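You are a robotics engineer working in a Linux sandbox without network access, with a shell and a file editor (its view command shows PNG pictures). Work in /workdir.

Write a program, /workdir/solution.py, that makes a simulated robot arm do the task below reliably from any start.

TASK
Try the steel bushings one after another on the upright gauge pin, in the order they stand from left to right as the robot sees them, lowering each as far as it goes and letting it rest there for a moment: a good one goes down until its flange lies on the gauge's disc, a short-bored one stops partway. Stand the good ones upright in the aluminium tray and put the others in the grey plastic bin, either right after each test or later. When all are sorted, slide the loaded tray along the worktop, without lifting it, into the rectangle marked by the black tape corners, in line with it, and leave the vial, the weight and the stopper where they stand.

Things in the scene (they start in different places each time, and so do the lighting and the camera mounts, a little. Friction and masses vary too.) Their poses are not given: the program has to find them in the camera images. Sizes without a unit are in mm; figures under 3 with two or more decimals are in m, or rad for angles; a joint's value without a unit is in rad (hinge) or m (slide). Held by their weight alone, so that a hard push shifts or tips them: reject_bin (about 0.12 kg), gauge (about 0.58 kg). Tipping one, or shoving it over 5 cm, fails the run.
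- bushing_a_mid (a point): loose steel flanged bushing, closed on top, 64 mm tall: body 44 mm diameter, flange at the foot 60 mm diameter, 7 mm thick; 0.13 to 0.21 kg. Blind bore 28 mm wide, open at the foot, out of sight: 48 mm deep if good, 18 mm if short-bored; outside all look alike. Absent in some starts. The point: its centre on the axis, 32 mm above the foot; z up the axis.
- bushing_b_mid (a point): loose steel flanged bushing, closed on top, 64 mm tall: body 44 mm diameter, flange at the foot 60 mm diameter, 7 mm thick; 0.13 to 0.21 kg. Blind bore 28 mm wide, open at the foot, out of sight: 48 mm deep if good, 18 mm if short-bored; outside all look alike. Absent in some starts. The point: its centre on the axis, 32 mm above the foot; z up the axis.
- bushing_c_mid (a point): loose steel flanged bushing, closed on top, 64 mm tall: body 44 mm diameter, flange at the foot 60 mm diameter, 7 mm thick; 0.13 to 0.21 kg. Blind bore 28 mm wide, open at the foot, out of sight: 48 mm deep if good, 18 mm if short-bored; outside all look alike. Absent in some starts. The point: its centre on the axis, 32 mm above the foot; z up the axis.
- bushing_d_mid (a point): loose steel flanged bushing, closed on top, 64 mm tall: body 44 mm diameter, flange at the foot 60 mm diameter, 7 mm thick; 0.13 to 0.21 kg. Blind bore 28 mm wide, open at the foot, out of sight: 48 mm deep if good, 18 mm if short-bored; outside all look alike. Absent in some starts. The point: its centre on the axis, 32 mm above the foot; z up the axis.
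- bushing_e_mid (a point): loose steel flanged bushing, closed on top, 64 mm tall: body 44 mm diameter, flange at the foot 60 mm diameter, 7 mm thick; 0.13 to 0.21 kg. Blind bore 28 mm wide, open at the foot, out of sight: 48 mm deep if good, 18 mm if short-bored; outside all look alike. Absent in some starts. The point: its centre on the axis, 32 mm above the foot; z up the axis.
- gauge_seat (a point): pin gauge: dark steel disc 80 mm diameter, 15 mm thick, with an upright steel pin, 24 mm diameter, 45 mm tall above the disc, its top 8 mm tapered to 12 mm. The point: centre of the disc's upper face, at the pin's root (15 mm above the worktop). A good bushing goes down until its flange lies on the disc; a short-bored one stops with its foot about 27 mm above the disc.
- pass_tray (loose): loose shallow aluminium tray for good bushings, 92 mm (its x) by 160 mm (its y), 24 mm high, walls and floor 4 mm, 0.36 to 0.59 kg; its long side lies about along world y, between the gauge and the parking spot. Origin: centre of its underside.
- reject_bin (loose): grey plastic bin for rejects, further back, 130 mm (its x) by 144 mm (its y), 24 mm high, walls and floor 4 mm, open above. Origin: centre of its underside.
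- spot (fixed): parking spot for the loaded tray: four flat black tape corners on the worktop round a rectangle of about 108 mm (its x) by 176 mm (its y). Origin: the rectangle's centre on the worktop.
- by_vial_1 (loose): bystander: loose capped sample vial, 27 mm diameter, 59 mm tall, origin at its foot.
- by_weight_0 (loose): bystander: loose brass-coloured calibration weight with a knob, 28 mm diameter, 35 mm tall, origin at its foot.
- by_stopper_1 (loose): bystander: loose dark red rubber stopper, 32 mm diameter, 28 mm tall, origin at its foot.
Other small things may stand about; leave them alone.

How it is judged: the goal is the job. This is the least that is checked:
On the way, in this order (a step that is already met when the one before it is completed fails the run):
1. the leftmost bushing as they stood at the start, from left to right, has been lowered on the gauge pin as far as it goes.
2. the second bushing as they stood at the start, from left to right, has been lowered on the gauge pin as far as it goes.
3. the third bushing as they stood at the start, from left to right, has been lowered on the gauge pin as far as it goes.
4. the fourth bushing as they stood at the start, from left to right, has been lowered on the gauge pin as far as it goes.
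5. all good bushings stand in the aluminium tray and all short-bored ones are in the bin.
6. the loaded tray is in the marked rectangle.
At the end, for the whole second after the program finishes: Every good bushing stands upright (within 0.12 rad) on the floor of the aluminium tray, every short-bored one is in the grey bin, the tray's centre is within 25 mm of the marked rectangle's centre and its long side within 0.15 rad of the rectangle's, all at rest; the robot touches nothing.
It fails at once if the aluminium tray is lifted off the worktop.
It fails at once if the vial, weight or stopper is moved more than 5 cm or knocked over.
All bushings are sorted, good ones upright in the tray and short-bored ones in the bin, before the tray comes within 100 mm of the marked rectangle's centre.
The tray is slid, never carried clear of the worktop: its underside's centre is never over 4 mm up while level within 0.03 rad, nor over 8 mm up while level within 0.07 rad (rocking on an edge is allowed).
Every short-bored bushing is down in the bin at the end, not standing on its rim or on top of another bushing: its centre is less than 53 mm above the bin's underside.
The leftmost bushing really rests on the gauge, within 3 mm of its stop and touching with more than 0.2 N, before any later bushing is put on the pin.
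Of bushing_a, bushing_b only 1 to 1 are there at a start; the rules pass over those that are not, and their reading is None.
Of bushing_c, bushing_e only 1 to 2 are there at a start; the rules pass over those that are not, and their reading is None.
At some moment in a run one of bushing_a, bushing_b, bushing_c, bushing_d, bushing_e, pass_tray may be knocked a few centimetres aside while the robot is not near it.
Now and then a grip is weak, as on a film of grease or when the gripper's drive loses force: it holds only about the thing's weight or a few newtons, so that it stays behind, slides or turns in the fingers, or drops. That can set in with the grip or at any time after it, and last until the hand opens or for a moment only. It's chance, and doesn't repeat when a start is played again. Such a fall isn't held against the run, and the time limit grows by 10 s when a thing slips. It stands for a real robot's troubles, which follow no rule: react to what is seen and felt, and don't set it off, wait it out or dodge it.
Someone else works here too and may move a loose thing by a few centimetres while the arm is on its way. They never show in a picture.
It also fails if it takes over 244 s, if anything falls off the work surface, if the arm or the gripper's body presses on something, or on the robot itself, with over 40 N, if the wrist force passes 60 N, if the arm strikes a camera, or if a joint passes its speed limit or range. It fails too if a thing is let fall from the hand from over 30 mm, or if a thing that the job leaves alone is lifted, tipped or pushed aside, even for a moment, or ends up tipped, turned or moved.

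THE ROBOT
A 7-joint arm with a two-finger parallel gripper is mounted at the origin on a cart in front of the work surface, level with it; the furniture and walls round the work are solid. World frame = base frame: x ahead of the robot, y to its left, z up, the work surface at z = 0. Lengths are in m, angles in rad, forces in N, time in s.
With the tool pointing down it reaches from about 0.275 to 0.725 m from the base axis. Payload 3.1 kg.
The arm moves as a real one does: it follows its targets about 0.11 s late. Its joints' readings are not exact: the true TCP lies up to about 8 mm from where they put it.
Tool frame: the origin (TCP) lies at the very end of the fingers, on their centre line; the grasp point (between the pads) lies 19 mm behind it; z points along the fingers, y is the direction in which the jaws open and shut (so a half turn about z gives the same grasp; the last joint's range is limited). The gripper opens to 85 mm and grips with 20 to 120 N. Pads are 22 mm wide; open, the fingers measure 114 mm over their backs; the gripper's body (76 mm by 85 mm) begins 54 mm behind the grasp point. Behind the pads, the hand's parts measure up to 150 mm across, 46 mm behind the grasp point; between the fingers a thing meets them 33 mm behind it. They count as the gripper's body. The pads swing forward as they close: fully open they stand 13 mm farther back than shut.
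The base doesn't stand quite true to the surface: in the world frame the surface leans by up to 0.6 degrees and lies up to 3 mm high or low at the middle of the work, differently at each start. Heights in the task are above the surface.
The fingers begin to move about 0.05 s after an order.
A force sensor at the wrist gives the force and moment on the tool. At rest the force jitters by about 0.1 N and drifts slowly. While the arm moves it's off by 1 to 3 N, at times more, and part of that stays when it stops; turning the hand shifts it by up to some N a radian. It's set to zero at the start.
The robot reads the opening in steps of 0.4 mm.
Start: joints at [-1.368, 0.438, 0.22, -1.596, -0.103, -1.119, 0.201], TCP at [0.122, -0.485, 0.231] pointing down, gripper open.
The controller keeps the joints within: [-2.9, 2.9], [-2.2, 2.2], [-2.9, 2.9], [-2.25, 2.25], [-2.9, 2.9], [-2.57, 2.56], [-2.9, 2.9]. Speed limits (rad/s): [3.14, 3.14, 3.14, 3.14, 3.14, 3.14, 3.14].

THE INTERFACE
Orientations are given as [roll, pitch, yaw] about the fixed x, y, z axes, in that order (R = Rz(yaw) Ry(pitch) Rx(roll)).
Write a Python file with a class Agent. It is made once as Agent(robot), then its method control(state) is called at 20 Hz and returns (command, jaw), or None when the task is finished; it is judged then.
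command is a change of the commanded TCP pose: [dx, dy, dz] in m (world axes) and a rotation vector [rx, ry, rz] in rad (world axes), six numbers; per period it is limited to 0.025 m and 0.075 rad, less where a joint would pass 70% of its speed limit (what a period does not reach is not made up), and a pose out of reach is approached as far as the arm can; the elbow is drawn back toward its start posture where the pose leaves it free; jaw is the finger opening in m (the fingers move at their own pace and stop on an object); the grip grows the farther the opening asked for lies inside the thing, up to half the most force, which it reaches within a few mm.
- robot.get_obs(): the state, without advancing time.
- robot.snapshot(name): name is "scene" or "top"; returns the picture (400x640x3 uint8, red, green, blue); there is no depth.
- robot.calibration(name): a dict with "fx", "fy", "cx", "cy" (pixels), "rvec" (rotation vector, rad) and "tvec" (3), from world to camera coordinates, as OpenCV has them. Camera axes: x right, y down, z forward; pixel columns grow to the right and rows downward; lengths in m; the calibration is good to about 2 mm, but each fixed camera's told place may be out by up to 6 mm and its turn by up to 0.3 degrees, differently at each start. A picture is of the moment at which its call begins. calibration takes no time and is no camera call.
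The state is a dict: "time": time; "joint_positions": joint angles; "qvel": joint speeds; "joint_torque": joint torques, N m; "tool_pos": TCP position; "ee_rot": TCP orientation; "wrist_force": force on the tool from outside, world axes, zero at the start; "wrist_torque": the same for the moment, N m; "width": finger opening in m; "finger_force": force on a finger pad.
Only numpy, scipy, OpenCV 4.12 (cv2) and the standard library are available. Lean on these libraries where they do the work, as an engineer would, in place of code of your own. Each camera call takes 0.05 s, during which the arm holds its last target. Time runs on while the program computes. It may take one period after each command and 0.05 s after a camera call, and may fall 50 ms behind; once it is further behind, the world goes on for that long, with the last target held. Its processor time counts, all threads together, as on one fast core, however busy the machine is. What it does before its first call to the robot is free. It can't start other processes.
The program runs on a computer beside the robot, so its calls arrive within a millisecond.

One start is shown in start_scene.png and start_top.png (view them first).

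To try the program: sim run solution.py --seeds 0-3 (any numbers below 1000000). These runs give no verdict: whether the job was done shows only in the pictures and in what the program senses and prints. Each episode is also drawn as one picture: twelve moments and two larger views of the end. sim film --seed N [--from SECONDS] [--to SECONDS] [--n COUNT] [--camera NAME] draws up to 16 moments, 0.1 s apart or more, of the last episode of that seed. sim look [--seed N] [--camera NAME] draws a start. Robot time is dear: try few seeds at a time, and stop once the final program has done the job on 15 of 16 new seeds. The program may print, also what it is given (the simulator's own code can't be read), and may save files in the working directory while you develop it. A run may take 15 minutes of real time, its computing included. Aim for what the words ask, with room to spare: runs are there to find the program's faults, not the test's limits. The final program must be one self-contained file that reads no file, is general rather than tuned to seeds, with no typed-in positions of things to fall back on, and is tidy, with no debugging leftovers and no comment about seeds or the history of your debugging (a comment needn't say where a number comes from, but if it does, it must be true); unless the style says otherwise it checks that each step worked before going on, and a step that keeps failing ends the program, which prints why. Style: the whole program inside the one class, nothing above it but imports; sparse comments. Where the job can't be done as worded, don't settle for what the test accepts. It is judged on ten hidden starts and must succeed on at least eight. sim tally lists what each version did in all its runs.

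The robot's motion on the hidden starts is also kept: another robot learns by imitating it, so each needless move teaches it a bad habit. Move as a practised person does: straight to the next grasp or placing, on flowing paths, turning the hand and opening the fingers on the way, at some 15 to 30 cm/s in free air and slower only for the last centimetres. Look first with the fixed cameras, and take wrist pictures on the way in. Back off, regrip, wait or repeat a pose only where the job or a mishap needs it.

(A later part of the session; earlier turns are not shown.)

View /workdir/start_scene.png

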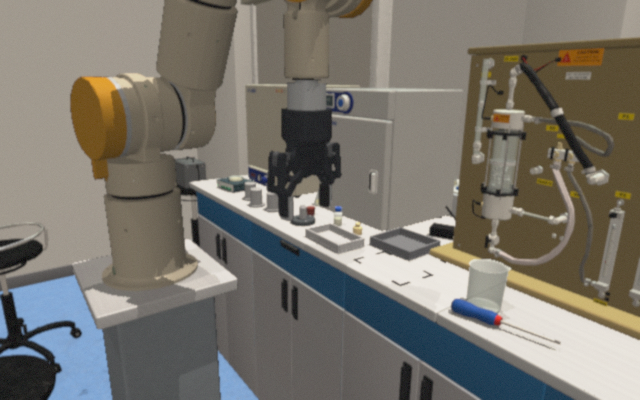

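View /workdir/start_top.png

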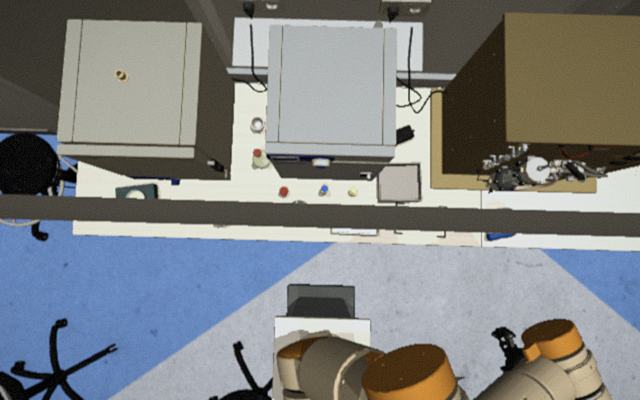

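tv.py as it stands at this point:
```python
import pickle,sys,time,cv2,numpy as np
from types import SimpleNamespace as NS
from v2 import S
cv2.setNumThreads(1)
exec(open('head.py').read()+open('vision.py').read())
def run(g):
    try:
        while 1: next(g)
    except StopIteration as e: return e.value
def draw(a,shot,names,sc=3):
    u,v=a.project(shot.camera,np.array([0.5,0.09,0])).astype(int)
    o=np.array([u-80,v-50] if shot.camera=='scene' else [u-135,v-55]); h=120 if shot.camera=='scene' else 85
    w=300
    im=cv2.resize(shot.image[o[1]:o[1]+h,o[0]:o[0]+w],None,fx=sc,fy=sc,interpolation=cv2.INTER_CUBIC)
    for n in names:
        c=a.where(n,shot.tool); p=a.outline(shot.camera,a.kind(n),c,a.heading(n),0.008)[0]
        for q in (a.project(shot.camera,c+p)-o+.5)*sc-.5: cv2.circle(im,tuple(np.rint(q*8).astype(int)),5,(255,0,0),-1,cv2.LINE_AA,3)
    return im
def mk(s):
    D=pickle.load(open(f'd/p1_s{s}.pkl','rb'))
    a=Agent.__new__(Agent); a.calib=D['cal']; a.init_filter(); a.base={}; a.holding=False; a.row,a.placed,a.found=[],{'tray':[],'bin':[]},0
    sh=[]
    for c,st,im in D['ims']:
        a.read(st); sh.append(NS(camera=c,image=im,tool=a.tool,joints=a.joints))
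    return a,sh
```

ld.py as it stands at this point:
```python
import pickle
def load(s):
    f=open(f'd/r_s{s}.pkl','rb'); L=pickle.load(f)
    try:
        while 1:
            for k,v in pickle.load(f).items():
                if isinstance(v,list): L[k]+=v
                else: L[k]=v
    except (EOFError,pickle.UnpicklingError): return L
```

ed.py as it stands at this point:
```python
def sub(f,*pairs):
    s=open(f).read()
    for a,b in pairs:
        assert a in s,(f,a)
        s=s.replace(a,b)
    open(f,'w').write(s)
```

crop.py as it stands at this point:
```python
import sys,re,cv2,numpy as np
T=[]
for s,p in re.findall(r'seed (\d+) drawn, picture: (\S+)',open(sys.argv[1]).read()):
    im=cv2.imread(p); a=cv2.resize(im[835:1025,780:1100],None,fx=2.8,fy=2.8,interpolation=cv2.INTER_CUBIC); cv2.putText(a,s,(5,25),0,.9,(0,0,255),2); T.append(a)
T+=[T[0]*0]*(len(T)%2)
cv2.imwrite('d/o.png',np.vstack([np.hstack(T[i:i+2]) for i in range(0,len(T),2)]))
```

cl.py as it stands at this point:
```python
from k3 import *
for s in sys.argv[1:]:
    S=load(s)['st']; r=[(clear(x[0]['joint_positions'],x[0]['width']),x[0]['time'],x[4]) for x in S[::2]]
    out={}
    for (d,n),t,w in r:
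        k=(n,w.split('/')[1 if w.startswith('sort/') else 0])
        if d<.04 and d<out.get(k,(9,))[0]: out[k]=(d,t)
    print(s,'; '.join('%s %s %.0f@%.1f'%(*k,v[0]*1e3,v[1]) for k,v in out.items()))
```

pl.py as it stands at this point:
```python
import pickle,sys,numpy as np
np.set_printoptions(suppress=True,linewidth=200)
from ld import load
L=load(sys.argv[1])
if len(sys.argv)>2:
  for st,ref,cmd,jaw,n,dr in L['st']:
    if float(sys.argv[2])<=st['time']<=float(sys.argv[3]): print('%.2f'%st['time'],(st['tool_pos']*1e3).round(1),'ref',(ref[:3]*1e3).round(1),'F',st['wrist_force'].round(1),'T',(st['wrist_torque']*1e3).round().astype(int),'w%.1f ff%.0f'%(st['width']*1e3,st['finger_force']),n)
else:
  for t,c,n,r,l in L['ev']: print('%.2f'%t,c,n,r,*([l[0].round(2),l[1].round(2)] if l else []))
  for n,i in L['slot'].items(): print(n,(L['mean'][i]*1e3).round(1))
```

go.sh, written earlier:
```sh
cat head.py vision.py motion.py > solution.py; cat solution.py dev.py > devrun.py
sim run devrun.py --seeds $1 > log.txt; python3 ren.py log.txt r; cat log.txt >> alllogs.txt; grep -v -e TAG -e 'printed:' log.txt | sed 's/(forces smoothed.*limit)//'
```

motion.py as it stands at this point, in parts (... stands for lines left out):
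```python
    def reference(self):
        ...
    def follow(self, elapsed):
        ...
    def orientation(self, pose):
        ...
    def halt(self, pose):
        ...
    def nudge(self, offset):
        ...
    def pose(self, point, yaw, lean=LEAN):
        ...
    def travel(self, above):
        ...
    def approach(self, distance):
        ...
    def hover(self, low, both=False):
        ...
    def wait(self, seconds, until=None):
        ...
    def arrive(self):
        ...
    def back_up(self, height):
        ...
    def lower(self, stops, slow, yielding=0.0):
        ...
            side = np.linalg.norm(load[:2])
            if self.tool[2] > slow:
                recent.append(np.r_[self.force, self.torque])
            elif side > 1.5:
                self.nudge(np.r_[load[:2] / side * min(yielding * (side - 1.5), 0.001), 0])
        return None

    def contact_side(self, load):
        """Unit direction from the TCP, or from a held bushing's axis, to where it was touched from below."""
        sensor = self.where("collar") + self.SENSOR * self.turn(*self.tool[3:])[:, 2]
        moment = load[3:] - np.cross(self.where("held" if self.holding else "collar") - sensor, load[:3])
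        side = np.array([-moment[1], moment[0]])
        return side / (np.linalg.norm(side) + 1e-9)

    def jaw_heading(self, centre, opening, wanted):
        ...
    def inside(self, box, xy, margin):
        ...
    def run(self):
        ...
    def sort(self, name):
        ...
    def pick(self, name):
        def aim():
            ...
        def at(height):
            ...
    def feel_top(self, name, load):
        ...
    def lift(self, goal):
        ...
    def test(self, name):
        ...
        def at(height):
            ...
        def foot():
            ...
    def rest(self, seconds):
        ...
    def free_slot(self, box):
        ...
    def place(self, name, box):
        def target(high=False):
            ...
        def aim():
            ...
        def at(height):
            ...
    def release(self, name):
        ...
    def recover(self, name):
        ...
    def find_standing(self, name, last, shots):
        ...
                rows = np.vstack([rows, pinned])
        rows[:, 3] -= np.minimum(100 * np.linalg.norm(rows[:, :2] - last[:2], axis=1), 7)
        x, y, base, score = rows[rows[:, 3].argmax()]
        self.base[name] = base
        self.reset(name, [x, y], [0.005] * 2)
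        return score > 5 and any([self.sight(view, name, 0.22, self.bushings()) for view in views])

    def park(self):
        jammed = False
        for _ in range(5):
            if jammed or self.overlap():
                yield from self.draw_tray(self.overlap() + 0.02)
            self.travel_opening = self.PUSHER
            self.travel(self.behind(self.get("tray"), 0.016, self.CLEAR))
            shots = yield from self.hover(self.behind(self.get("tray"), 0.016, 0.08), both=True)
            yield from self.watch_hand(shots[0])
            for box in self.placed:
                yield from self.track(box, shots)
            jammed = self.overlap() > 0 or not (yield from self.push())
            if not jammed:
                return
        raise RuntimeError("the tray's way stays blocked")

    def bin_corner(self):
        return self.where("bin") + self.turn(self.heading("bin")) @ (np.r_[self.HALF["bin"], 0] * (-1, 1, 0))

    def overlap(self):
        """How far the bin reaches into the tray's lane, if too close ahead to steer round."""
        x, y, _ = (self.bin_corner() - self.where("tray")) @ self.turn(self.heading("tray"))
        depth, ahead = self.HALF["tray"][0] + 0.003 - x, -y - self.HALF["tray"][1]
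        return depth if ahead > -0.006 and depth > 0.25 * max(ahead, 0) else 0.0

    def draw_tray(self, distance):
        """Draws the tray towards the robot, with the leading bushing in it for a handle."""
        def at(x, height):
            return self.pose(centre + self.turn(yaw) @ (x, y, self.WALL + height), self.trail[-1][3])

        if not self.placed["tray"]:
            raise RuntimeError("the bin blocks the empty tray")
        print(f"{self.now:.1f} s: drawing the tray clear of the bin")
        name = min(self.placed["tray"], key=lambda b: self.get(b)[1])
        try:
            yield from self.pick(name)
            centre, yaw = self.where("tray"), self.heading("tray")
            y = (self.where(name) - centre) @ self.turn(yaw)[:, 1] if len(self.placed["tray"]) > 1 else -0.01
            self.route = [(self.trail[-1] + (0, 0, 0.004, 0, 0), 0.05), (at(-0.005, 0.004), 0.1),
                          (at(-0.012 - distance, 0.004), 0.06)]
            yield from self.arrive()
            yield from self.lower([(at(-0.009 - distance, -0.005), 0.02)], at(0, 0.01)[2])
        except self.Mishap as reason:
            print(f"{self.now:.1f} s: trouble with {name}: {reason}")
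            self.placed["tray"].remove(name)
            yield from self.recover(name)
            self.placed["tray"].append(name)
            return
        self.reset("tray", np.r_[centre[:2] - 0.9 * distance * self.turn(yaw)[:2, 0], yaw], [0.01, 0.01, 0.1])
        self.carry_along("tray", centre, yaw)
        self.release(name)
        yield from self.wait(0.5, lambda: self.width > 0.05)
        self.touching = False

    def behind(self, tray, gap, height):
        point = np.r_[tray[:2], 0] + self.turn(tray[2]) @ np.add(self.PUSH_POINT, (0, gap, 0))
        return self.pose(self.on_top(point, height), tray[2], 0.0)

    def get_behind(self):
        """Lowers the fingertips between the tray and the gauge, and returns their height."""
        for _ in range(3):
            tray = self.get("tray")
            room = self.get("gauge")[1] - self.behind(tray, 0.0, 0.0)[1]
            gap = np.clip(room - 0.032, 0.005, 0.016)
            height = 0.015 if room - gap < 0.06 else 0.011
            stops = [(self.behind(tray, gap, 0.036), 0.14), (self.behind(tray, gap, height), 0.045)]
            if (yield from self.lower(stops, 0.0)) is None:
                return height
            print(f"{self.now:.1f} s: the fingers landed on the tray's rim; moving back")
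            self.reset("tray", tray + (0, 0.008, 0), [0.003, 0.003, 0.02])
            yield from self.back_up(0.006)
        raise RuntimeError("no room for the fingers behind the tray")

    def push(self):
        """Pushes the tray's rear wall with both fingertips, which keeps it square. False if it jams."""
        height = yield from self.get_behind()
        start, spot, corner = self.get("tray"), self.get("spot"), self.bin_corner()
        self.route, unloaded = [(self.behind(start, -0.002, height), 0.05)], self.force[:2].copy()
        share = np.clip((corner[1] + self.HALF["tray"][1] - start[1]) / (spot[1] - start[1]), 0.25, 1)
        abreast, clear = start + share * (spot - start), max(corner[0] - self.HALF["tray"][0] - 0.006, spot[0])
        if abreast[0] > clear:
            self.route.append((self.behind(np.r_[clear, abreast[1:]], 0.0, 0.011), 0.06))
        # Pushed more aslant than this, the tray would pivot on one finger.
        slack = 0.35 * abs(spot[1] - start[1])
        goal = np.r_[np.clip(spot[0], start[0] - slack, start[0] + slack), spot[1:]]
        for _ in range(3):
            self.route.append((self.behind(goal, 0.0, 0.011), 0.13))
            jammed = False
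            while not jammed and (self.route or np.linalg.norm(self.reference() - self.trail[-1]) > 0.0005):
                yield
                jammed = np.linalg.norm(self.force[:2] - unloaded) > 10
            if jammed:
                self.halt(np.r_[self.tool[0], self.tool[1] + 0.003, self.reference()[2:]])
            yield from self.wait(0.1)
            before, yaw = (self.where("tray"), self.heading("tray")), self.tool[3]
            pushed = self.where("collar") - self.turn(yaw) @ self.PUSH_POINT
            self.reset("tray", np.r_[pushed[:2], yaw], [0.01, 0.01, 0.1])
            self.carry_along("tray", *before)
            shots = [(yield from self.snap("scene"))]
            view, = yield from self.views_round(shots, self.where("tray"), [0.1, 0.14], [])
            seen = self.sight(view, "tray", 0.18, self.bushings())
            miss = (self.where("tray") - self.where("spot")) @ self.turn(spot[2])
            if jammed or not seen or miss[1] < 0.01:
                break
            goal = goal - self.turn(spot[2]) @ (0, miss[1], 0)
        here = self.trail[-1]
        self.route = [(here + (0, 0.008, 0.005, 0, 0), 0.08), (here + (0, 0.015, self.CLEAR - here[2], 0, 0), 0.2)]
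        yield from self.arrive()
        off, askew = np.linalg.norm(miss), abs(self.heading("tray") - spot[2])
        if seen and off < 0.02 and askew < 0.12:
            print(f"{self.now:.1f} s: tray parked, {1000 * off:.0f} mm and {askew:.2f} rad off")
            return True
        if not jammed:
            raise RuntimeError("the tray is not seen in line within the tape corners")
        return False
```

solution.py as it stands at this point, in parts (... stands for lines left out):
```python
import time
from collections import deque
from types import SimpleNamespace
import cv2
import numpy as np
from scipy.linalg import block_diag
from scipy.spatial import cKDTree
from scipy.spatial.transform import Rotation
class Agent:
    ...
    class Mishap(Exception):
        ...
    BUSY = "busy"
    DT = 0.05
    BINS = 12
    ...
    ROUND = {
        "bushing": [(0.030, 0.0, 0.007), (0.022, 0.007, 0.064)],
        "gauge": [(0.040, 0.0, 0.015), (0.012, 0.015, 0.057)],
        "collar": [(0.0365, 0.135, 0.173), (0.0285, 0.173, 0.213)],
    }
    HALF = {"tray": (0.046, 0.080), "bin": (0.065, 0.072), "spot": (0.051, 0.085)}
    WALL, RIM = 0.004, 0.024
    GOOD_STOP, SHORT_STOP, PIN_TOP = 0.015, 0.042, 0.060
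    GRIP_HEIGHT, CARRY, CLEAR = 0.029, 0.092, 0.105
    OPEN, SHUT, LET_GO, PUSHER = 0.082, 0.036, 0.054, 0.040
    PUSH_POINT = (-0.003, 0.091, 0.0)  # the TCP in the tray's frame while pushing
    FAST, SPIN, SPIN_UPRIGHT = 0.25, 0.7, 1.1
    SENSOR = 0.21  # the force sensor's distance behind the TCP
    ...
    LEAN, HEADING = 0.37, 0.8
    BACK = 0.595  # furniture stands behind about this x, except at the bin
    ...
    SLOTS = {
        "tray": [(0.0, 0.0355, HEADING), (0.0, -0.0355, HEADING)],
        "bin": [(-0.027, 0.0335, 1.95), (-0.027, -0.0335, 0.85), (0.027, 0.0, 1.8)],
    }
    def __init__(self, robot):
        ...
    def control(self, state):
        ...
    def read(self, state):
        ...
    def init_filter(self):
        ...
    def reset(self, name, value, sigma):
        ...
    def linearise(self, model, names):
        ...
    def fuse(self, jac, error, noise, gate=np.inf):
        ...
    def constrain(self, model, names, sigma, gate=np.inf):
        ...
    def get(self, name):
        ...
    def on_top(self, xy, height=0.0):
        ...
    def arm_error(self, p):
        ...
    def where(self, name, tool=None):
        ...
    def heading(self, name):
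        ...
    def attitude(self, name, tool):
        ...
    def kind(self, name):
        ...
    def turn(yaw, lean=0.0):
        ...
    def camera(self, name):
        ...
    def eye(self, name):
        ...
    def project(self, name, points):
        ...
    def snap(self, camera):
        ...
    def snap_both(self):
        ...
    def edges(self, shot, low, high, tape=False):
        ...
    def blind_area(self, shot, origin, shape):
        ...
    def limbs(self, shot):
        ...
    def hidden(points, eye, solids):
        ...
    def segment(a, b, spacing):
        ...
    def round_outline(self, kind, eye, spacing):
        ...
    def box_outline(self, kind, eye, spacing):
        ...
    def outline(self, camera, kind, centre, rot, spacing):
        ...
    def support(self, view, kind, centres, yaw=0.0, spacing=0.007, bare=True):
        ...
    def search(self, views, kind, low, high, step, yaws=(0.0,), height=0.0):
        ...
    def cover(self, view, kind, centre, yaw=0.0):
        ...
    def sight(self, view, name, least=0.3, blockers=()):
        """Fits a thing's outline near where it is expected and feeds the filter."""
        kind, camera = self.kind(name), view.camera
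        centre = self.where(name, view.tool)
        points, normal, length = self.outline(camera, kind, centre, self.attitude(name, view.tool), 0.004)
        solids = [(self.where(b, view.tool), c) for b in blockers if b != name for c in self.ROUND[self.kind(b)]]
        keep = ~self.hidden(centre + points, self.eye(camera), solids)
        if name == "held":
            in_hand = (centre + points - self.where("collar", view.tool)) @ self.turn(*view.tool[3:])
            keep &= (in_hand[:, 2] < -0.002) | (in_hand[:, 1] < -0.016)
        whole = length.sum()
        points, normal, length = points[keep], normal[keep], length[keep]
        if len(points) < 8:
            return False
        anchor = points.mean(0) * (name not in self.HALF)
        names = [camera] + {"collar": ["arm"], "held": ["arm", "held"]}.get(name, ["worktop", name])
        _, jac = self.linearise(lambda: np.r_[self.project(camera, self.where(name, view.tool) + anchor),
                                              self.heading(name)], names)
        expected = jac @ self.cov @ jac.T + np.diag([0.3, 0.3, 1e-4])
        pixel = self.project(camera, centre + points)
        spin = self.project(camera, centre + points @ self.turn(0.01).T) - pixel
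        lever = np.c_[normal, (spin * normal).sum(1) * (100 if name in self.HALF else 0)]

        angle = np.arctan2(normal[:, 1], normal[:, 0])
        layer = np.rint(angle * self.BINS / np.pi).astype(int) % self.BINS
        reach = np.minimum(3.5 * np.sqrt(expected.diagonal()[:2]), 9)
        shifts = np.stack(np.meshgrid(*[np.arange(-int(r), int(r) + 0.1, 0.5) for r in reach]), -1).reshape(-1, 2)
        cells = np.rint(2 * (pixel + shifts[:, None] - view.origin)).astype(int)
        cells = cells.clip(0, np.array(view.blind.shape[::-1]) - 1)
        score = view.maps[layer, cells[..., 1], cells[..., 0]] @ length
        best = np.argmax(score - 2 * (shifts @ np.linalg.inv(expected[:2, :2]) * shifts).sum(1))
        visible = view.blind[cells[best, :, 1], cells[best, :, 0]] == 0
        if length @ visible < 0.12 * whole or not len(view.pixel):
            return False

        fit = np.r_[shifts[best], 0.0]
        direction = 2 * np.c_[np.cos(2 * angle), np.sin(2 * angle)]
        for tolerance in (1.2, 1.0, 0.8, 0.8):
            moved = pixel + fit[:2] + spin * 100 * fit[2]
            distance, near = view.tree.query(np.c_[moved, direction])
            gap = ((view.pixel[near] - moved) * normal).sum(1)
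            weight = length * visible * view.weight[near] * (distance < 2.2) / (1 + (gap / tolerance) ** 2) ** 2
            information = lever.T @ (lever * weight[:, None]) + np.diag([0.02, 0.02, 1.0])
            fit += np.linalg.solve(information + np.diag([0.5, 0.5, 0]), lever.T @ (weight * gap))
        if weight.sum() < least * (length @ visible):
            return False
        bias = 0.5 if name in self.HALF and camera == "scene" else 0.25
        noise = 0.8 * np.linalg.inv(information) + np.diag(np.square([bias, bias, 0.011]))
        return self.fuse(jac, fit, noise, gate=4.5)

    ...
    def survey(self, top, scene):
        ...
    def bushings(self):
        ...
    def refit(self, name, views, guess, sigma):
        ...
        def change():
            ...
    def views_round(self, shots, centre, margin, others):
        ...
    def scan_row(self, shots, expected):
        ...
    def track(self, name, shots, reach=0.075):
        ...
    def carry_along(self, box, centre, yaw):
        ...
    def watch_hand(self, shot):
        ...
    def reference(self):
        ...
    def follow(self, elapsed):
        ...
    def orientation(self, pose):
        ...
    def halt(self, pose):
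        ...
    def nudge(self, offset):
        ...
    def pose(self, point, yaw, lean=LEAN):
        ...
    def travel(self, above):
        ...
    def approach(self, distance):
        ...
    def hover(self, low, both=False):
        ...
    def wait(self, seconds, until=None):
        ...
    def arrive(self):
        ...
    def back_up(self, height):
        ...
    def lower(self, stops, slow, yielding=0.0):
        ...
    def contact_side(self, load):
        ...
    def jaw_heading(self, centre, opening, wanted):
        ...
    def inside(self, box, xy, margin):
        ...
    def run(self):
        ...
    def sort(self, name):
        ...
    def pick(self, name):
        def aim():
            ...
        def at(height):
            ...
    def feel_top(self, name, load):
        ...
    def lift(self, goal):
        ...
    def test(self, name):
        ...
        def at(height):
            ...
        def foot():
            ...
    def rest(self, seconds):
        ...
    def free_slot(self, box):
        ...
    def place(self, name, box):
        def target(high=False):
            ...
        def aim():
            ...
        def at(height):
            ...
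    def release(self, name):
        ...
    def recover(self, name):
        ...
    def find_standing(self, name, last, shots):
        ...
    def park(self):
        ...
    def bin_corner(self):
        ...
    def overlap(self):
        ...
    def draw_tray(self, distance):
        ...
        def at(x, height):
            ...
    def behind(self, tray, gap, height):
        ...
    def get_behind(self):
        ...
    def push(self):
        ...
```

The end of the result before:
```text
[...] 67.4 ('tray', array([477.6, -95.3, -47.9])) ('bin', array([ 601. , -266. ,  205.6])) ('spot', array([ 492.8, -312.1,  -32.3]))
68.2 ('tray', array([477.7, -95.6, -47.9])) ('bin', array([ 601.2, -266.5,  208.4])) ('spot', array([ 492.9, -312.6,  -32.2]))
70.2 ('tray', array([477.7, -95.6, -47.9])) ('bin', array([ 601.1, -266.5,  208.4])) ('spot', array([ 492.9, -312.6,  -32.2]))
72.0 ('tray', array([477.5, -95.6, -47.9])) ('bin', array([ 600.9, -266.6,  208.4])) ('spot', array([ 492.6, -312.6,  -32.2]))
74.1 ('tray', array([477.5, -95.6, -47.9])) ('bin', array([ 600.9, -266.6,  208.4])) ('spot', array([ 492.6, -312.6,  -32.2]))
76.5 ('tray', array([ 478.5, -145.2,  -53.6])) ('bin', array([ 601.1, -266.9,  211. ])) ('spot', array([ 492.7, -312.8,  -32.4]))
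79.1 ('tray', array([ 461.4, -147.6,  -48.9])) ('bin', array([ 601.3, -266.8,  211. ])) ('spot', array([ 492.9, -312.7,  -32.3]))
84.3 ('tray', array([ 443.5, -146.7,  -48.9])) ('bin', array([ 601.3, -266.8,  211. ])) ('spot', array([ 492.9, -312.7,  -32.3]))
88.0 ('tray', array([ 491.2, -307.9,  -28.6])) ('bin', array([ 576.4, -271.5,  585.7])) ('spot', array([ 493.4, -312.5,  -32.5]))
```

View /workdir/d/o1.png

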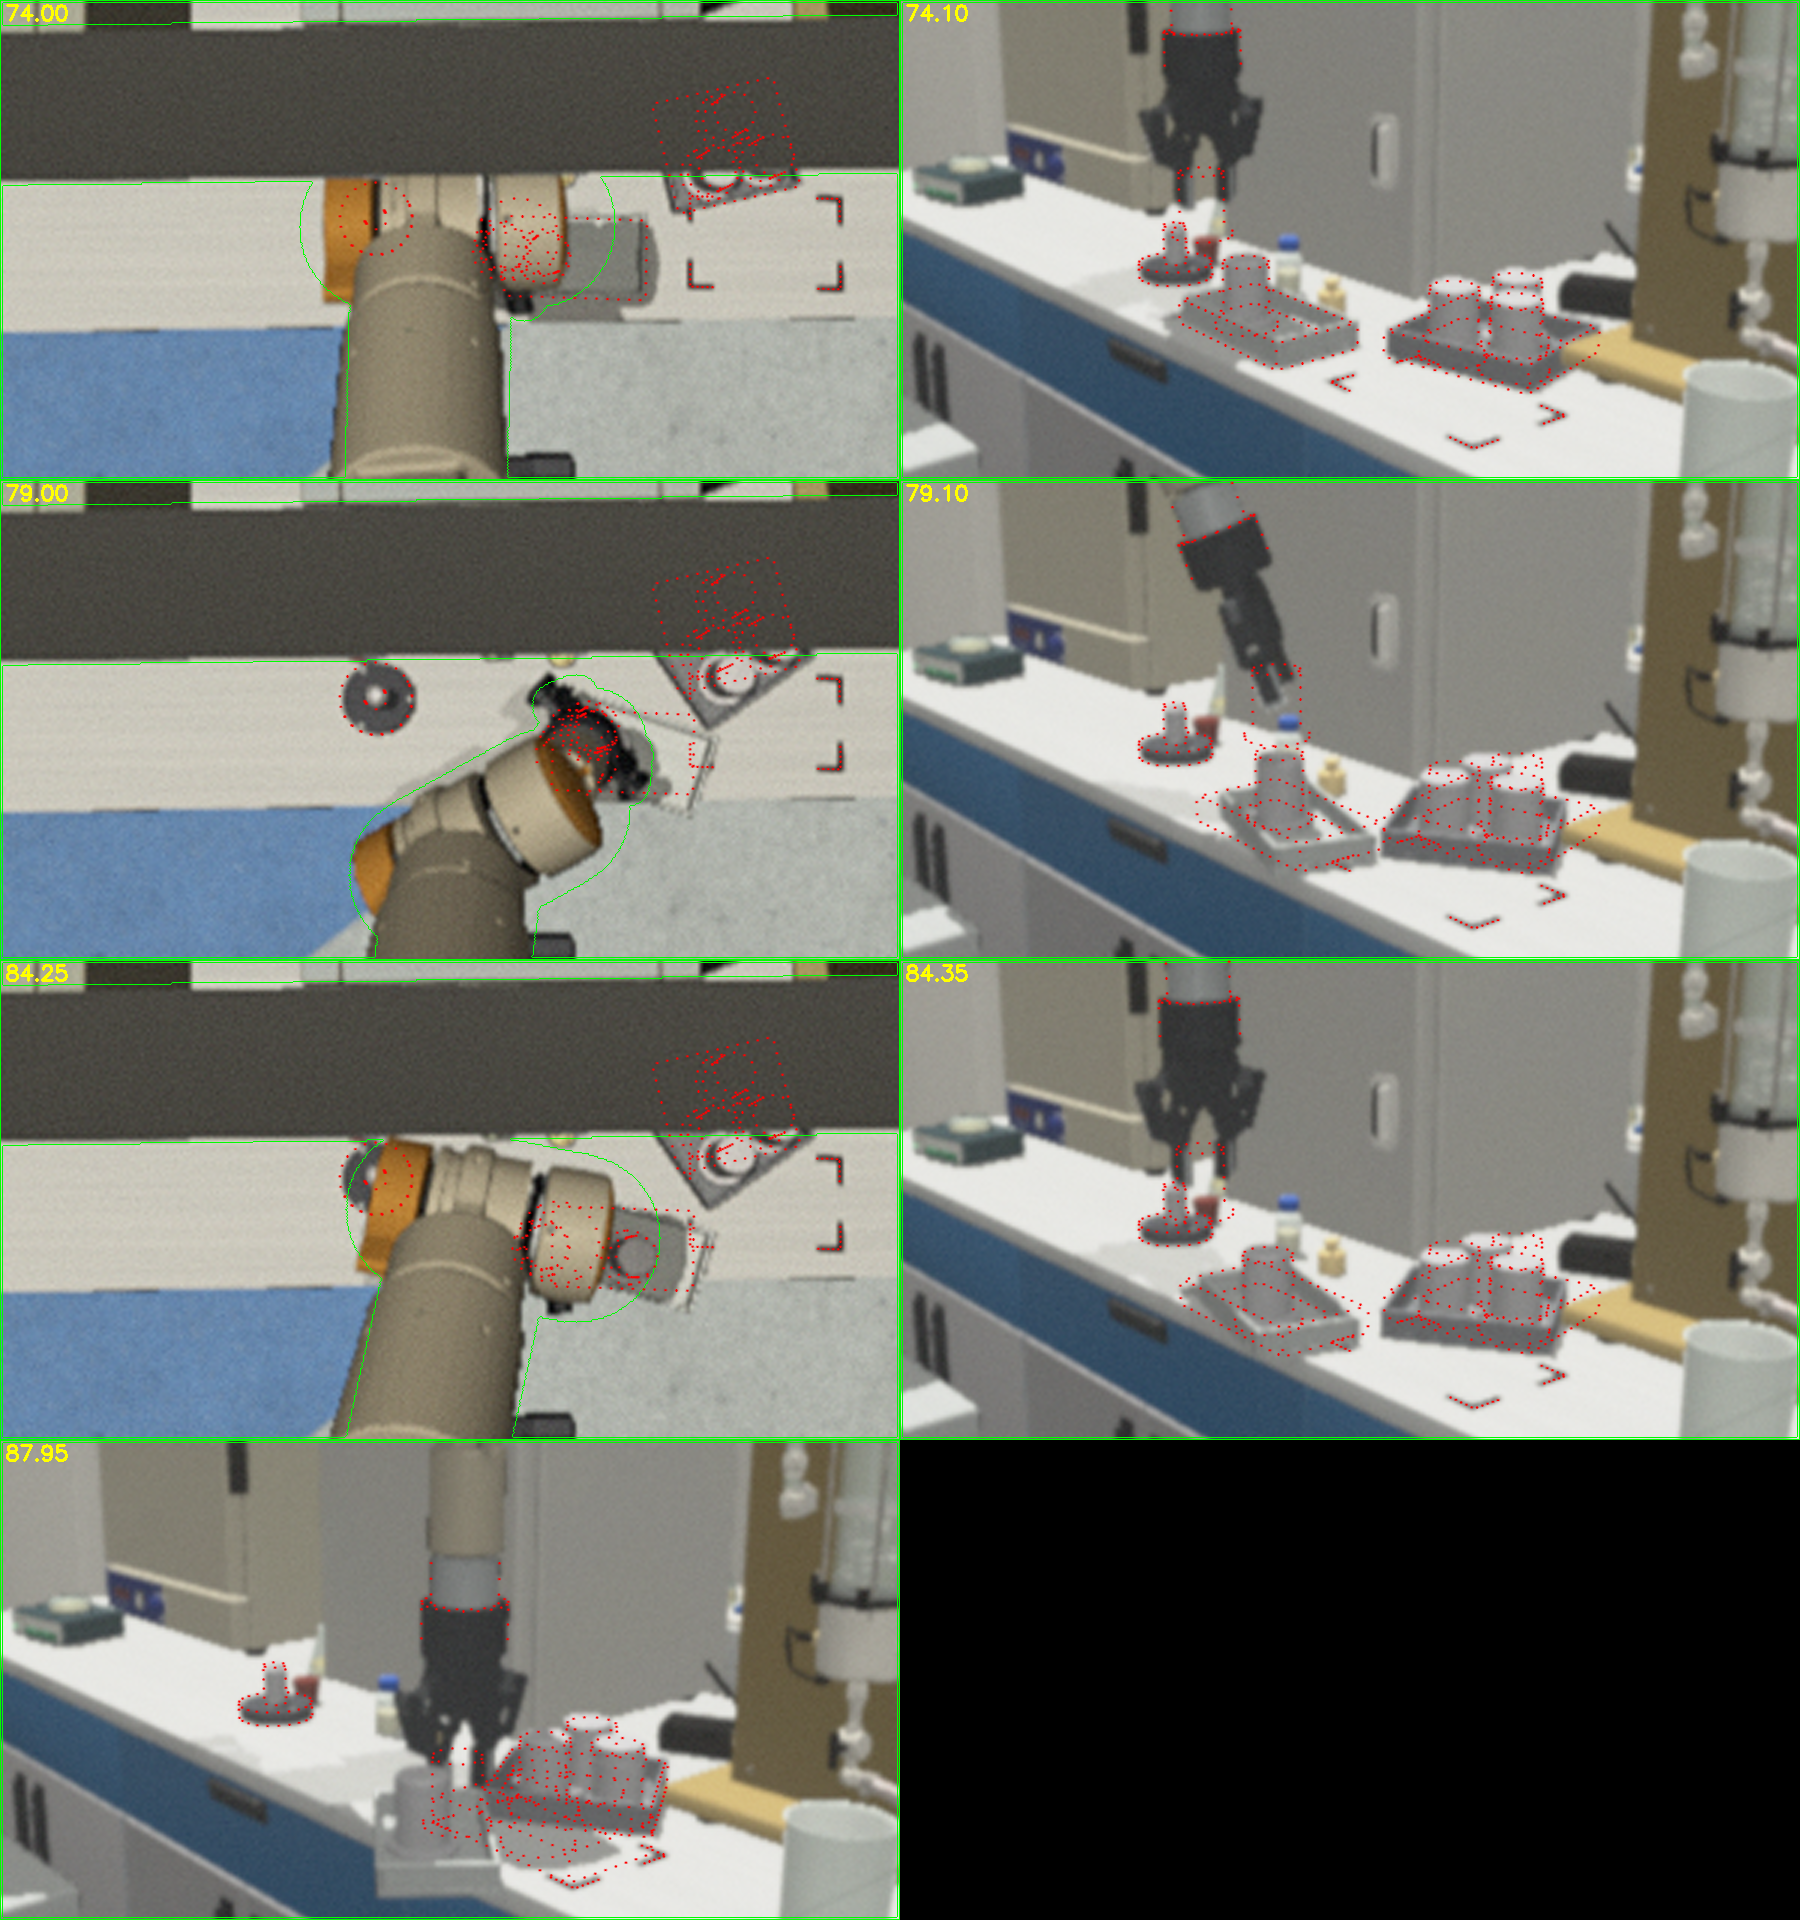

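```bash
cd /workdir; cat > pk.py <<'E'
from tv import *
from ld import load
src=open('solution.py').read().replace("        if weight.sum() < least * (length @ visible):","        self.frac=weight.sum()/(length@visible); self.fit=fit\n        if weight.sum() < least * (length @ visible):")
exec(src)
for s in [1,3,4,5,6,7,8,9,10,11,12,13,100,102,104,108,112,128,126]:
  L=load(s); a=Agent.__new__(Agent); a.calib=L['cal']
  t,sh,m,a.slot=L['shots'][-1]; a.mean=m.copy(); B=[n for n in a.slot if n.startswith('bush')]; a.base={b:.004 for b in B}
  a.cov=np.eye(len(m))*1e-7; i=a.slot['tray']; a.cov[i,i]=[1e-4,1e-4,1e-2]
  v,=run(a.views_round([sh],a.where('tray'),[.1,.14],[])); a.sight(v,'tray',.18,B); print(s,'%.2f'%a.frac,a.fit.round(2))
E
python3 pk.py
```

```text
1 0.64 [-1.14  0.05 -0.01]
3 0.52 [-2.28  0.58  0.  ]
4 0.51 [-1.69  0.08 -0.01]
5 0.58 [-0.87  0.24 -0.  ]
6 0.71 [ 0.52 -0.65  0.02]
7 0.52 [-1.31  0.63 -0.01]
8 0.52 [ 0.39 -0.59 -0.01]
9 0.63 [-1.59 -0.65  0.02]
10 0.64 [-1.69  0.21 -0.01]
11 0.51 [-0.3   0.22 -0.01]
12 0.51 [ 1.05 -0.57 -0.01]
13 0.68 [-0.06 -0.13  0.  ]
100 0.62 [-0.4   0.16 -0.03]
102 0.42 [1.47 0.49 0.01]
104 0.68 [ 1.28 -0.11  0.01]
108 0.49 [ 1.69 -0.01 -0.01]
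112 0.52 [-0.54 -0.06  0.01]
128 0.57 [-0.55  0.51  0.01]
126 0.23 [ 2.59  0.17 -0.04]
```

```bash
cd /workdir; python3 - <<'E'
from ed import sub
s=open('motion.py').read()
i,j=s.index('    def park(self):'),s.index('    def draw_tray(')
s=s[:i]+'''    def park(self):
        jammed = False
        for _ in range(6):
            if self.intrusion():
                yield from self.shove_bin()
            elif jammed or self.overlap():
                yield from self.draw_tray(self.overlap() + 0.02)
            self.travel_opening = self.PUSHER
            self.travel(self.behind(self.get("tray"), 0.016, self.CLEAR))
            yield from self.check_boxes((yield from self.hover(self.behind(self.get("tray"), 0.016, 0.08), both=True)))
            jammed = False
            if self.intrusion() or self.overlap():
                continue
            if (yield from self.push()):
                return
            jammed = True
            yield from self.check_boxes((yield from self.snap_both()))
        raise RuntimeError("the tray's way stays blocked")

    def check_boxes(self, shots):
        yield from self.watch_hand(shots[0])
        for box in self.placed:
            yield from self.track(box, shots)

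    def bin_corner(self, side=1):
        """The bin's front left (1) or front right (-1) corner."""
        return self.where("bin") + self.turn(self.heading("bin")) @ (np.r_[self.HALF["bin"], 0] * (-1, side, 0))

    def intrusion(self):
        """How far the bin reaches over the line of the parked tray's far wall."""
        front = min(self.bin_corner(side)[0] for side in (1, -1))
        return max(self.get("spot")[0] + self.HALF["tray"][0] + 0.001 - front, 0.0)

    def overlap(self):
        """How far the bin reaches into the tray's lane, if too close ahead to steer round."""
        x, y, _ = (self.bin_corner() - self.where("tray")) @ self.turn(self.heading("tray"))
        depth, ahead = self.HALF["tray"][0] + 0.003 - x, -y - self.HALF["tray"][1]
        return depth if ahead > -0.006 and depth > 0.25 * max(ahead, 0) else 0.0

    def shove_bin(self):
        """Pushes the bin's nearest corner back with both fingertips."""
        def at(shift, height):
            return self.pose(self.on_top((corner[0] + shift - 0.011, y), height), np.pi / 2)

        print(f"{self.now:.1f} s: pushing the bin out of the tray's way")
        side = 1 if self.heading("bin") > 0 else -1
        corner, distance = self.bin_corner(side), min(self.intrusion() + 0.012, 0.035)
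        y = min(corner[1] - 0.03 * side, self.get("tray")[1] - self.HALF["tray"][1] - 0.05)
        self.travel_opening = self.PUSHER
        self.travel(at(-0.012, self.CLEAR))
        yield from self.approach(0.0)
        if (yield from self.lower([(at(-0.012, 0.038), 0.14), (at(-0.012, 0.013), 0.045)], 0.0)) is not None:
            raise RuntimeError("no room for the fingers in front of the bin")
        if not (yield from self.slide([(at(distance, 0.013), 0.05)])):
            raise RuntimeError("the bin is wedged in the tray's way")
        before = self.where("bin"), self.heading("bin")
        self.reset("bin", self.get("bin") + (0.5 * distance, 0, -0.5 * before[1]), [0.01, 0.01, 0.1])
        self.carry_along("bin", *before)
        self.route = [(at(distance - 0.025, 0.02), 0.1), (at(distance - 0.03, self.CLEAR), 0.2)]
        yield from self.approach(0.0)

'''+s[j:]
i=s.index('    def push(self):')
s=s[:i]+'''    def push(self):
        """Pushes the tray's rear wall with both fingertips, which keeps it square. False if it jams."""
        height = yield from self.get_behind()
        start, spot, corner = self.get("tray"), self.get("spot"), self.bin_corner()
        # Pushed more aslant than this, the tray would pivot on one finger.
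        slack = 0.35 * abs(spot[1] - start[1])
        goal = np.r_[np.clip(spot[0], start[0] - slack, start[0] + slack), spot[1:]]
        stops = [(self.behind(start, -0.002, height), 0.05)]
        dx, dy, _ = goal - start
        course = np.arctan2(dx, -dy)
        share = np.clip((corner[1] + self.HALF["tray"][1] - start[1]) / dy, 0.25, 1)
        abreast, clear = start + share * (goal - start), max(corner[0] - self.HALF["tray"][0] - 0.006, spot[0])
        if abreast[0] > clear:
            stops.append((self.behind(np.r_[clear, abreast[1:]], 0.0, 0.011), 0.06))
        elif abs(start[2] - course) > 0.22:
            stops.append((self.behind(np.r_[start[0], start[1] - 0.045, course], 0.0, 0.011), 0.06))
        for _ in range(3):
            moved = yield from self.slide(stops + [(self.behind(goal, 0.0, 0.011), 0.13)])
            before, yaw = (self.where("tray"), self.heading("tray")), self.tool[3]
            pushed = self.where("collar") - self.turn(yaw) @ self.PUSH_POINT
            self.reset("tray", np.r_[pushed[:2], yaw], [0.01, 0.01, 0.1])
            self.carry_along("tray", *before)
            if not moved:
                break
            shots = [(yield from self.snap("scene"))]
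            view, = yield from self.views_round(shots, self.where("tray"), [0.1, 0.14], [])
            seen = self.sight(view, "tray", 0.32, self.bushings())
            miss = (self.where("tray") - self.where("spot")) @ self.turn(spot[2])
            if not seen or miss[1] < 0.01:
                break
            goal, stops = goal - self.turn(spot[2]) @ (0, miss[1], 0), []
        here = self.trail[-1]
        self.route = [(here + (0, 0.008, 0.005, 0, 0), 0.08), (here + (0, 0.015, self.CLEAR - here[2], 0, 0), 0.2)]
        yield from self.arrive()
        if moved:
            off, askew = np.linalg.norm(miss), abs(self.heading("tray") - spot[2])
            if not seen or off > 0.02 or askew > 0.12:
                raise RuntimeError("the tray is not seen in line within the tape corners")
            print(f"{self.now:.1f} s: tray parked, {1000 * off:.0f} mm and {askew:.2f} rad off")
        return moved
'''
open('motion.py','w').write(s)
sub('motion.py',
('''    def contact_side(self''','''    def slide(self, stops):
        """Pushes sideways through (pose, speed) stops. False if something blocks the way."""
        self.route, unloaded, free = list(stops), self.force[:2].copy(), True
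        while free and (self.route or np.linalg.norm(self.reference() - self.trail[-1]) > 0.0005):
            yield
            load = self.force[:2] - unloaded
            free = np.linalg.norm(load) < 10
        if not free:
            self.halt(np.r_[self.tool[:2] + 0.003 * load / np.linalg.norm(load), self.reference()[2:]])
        yield from self.wait(0.1)
        return free

    def contact_side(self'''),
('''        if not self.placed["tray"]:
            raise RuntimeError("the bin blocks the empty tray")
''','''        distance = min(distance, self.get("tray")[0] - self.get("spot")[0] + 0.012)
        if distance < 0.005 or not self.placed["tray"]:
            raise RuntimeError("the tray is blocked and cannot be drawn clear")
'''))
E
bash go.sh 126; python3 crop.py log.txt; python3 cl.py 126; python3 pl.py 126 53 75 | awk 'NR%6==0'
```

View /workdir/d/o.png

```text
seed 126: ran (63.76 s, 0.06 s of it while the program computed)
  peaks : {'wrist_N': 30.05, 'joint_speed': 0.58}; upsets: ['gauge was moved 18 mm at 3.0 s', 'bushing_b knocked at 20.5 s']
    8.3 s: gauge has moved by 21 mm
    10.6 s: bushing 1 is short-bored
    18.3 s: bushing 2 has moved by 11 mm
    23.7 s: bin has moved by 23 mm
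    23.8 s: bushing 2 is short-bored
    37.6 s: bushing 3 is good
    47.4 s: bushing 4 is short-bored
    51.7 s: pushing the bin out of the tray's way
    62.5 s: tray parked, 3 mm and 0.00 rad off
seed 126 drawn, picture: /workdir/pics/film_94_126.png
1 run
126 Hboard place 23@26.5; Winc place 29@28.2; Winc snap_both 28@28.3; Winc scan_row 28@28.4; Winc pick 27@28.9; Wknob park 29@60.8; Winc park 32@61.7
53.26 [ 496.2 -246.4   64.1] ref [ 496.7 -244.4   43.9] F [-0.1  0.1 -1. ] T [-13 334  -4] w40.1 ff0 park/shove_bin/lower
53.56 [ 496.4 -244.4   34.2] ref [ 496.7 -244.4   27. ] F [-1.  -0.3 -0.4] T [  4 344  -4] w40.1 ff0 park/shove_bin/lower
53.86 [ 496.6 -244.2   20.6] ref [ 496.7 -244.4   16.1] F [-0.  -0.8  0.1] T [  0 333  -5] w40.1 ff0 park/shove_bin/lower
54.16 [ 497.7 -244.7   16.1] ref [ 500.8 -244.4   15.4] F [-0.6 -0.2  0.3] T [ -9 359  -6] w40.1 ff0 park/shove_bin/slide
54.46 [ 508.2 -244.3   15.5] ref [ 515.4 -244.5   15.4] F [-0.9 -0.4 -0. ] T [  2 343   4] w40.1 ff0 park/shove_bin/slide
54.76 [ 521.7 -244.1   15. ] ref [ 530.4 -244.6   15.4] F [-1.6  0.8  1.4] T [136 558  87] w40.1 ff1 park/shove_bin/slide
55.06 [ 535.3 -244.4   15.2] ref [ 537.5 -244.7   15.4] F [-0.6  0.2 -0.6] T [ 59 538  50] w40.1 ff0 park/shove_bin/slide/wait
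55.36 [ 536.1 -244.9   15.4] ref [ 529.6 -244.6   17.6] F [-0.7 -0.3  0. ] T [  3 352   8] w40.1 ff0 park/shove_bin/approach
55.66 [ 515.3 -243.8   23.5] ref [ 511.3 -244.5   45.8] F [-2.  -0.3 -0.6] T [ 30 452  17] w40.1 ff0 park/shove_bin/approach
55.96 [ 508.9 -245.8   75.7] ref [ 507.5 -240.9   99.5] F [-0.3  1.1  0.5] T [  2 325   1] w40.1 ff0 park/hover/approach
56.26 [ 502.1 -229.2  109.2] ref [ 502.2 -198.8  107.2] F [-0.5  0.7 -0.5] T [  4 387 -28] w40.1 ff0 park/hover/approach
56.56 [ 499.3 -175.7  109.7] ref [ 497.1 -154.1  107. ] F [ 0.2 -0.2  0.4] T [119 220   3] w40.1 ff0 park/hover/approach
56.86 [ 494.1 -132.5  108.7] ref [ 491.7 -107.2  106.8] F [ 0.1 -0.9 -0.6] T [109 146  -8] w40.1 ff0 park/hover/approach
57.16 [488.9 -82.8 108. ] ref [486.  -57.3 106.5] F [-1.1 -1.3 -1.3] T [106  66  -5] w40.1 ff0 park/hover/approach
57.46 [483.1 -35.5 108.5] ref [480.4  -8.4 106.2] F [ 0.4 -1.2  0.4] T [45 18 -2] w40.1 ff0 park/hover/wait
57.86 [480.5   5.7 102.6] ref [478.7   6.7  89.8] F [-0.7 -0.7  1.6] T [-51   3   4] w40.1 ff0 park/check_boxes/track/search
58.16 [478.5   7.2  79.2] ref [478.7   6.8  63.7] F [-0.5 -0.8  0.7] T [-17  -1   4] w40.1 ff0 park/push/get_behind/lower
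58.46 [477.7   6.3  43.4] ref [478.7   6.8  32.6] F [-0.8  0.3 -0.4] T [-4  0  7] w40.1 ff0 park/push/get_behind/lower
58.76 [479.2   6.3  26.6] ref [478.7   6.8  18.8] F [-0.4 -0.8  0.1] T [-5 -5  1] w40.1 ff0 park/push/get_behind/lower
59.06 [478.2   6.6  14.2] ref [478.7   6.8  12.3] F [ 0.2  0.2 -0.6] T [-1  5  2] w40.1 ff0 park/push/slide
59.36 [476.6   4.4  10.2] ref [478.2  -1.9  12.3] F [-0.6 -0.4 -0.3] T [24 23 -6] w40.1 ff0 park/push/slide
59.66 [478.6 -10.7  13.4] ref [478.5 -26.2  12.4] F [-0.3  2.4  0.9] T [543  46 -25] w40.1 ff1 park/push/slide
59.96 [480.3 -45.8  13.5] ref [480.7 -64.9  12.6] F [0.1 1.5 2.7] T [316  30  -7] w40.1 ff1 park/push/slide
60.26 [480.4 -84.5  12.6] ref [ 482.8 -103.9   12.7] F [-0.6  1.5 -0. ] T [256  50 -18] w40.1 ff1 park/push/slide
60.56 [ 483.9 -123.    14.4] ref [ 485.  -142.8   12.9] F [ 0.5  2.1 -1.3] T [236  20  -8] w40.1 ff1 park/push/slide
60.86 [ 487.3 -161.9   16.3] ref [ 487.1 -181.8   13.1] F [-0.7  2.   2.2] T [320  21  -7] w40.1 ff1 park/push/slide
61.16 [ 489.  -200.1   14.6] ref [ 489.2 -218.7   13.2] F [0.1 1.3 0.9] T [326  21  -8] w40.1 ff1 park/push/slide
61.46 [ 489.4 -224.8   13. ] ref [ 489.6 -226.7   13.3] F [-0.4  0.6  1.5] T [203  46 -19] w40.1 ff1 park/push/snap/snap
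61.81 [ 489.4 -222.3   13.7] ref [ 489.6 -218.4   31.6] F [ 0.6  0.2 -1.1] T [ -9 -12  -2] w40.1 ff0 park/push/arrive
62.11 [ 487.7 -217.1   59.9] ref [ 489.6 -213.1   88.1] F [ 0.3 -0.4  0.5] T [ 11 -20  11] w40.1 ff0 park/push/arrive/wait
62.41 [ 489.8 -211.7  103.7] ref [ 489.6 -211.7  105. ] F [0.2 0.2 0.9] T [  0 -14 -10] w40.1 ff0 park/push/arrive/wait
```

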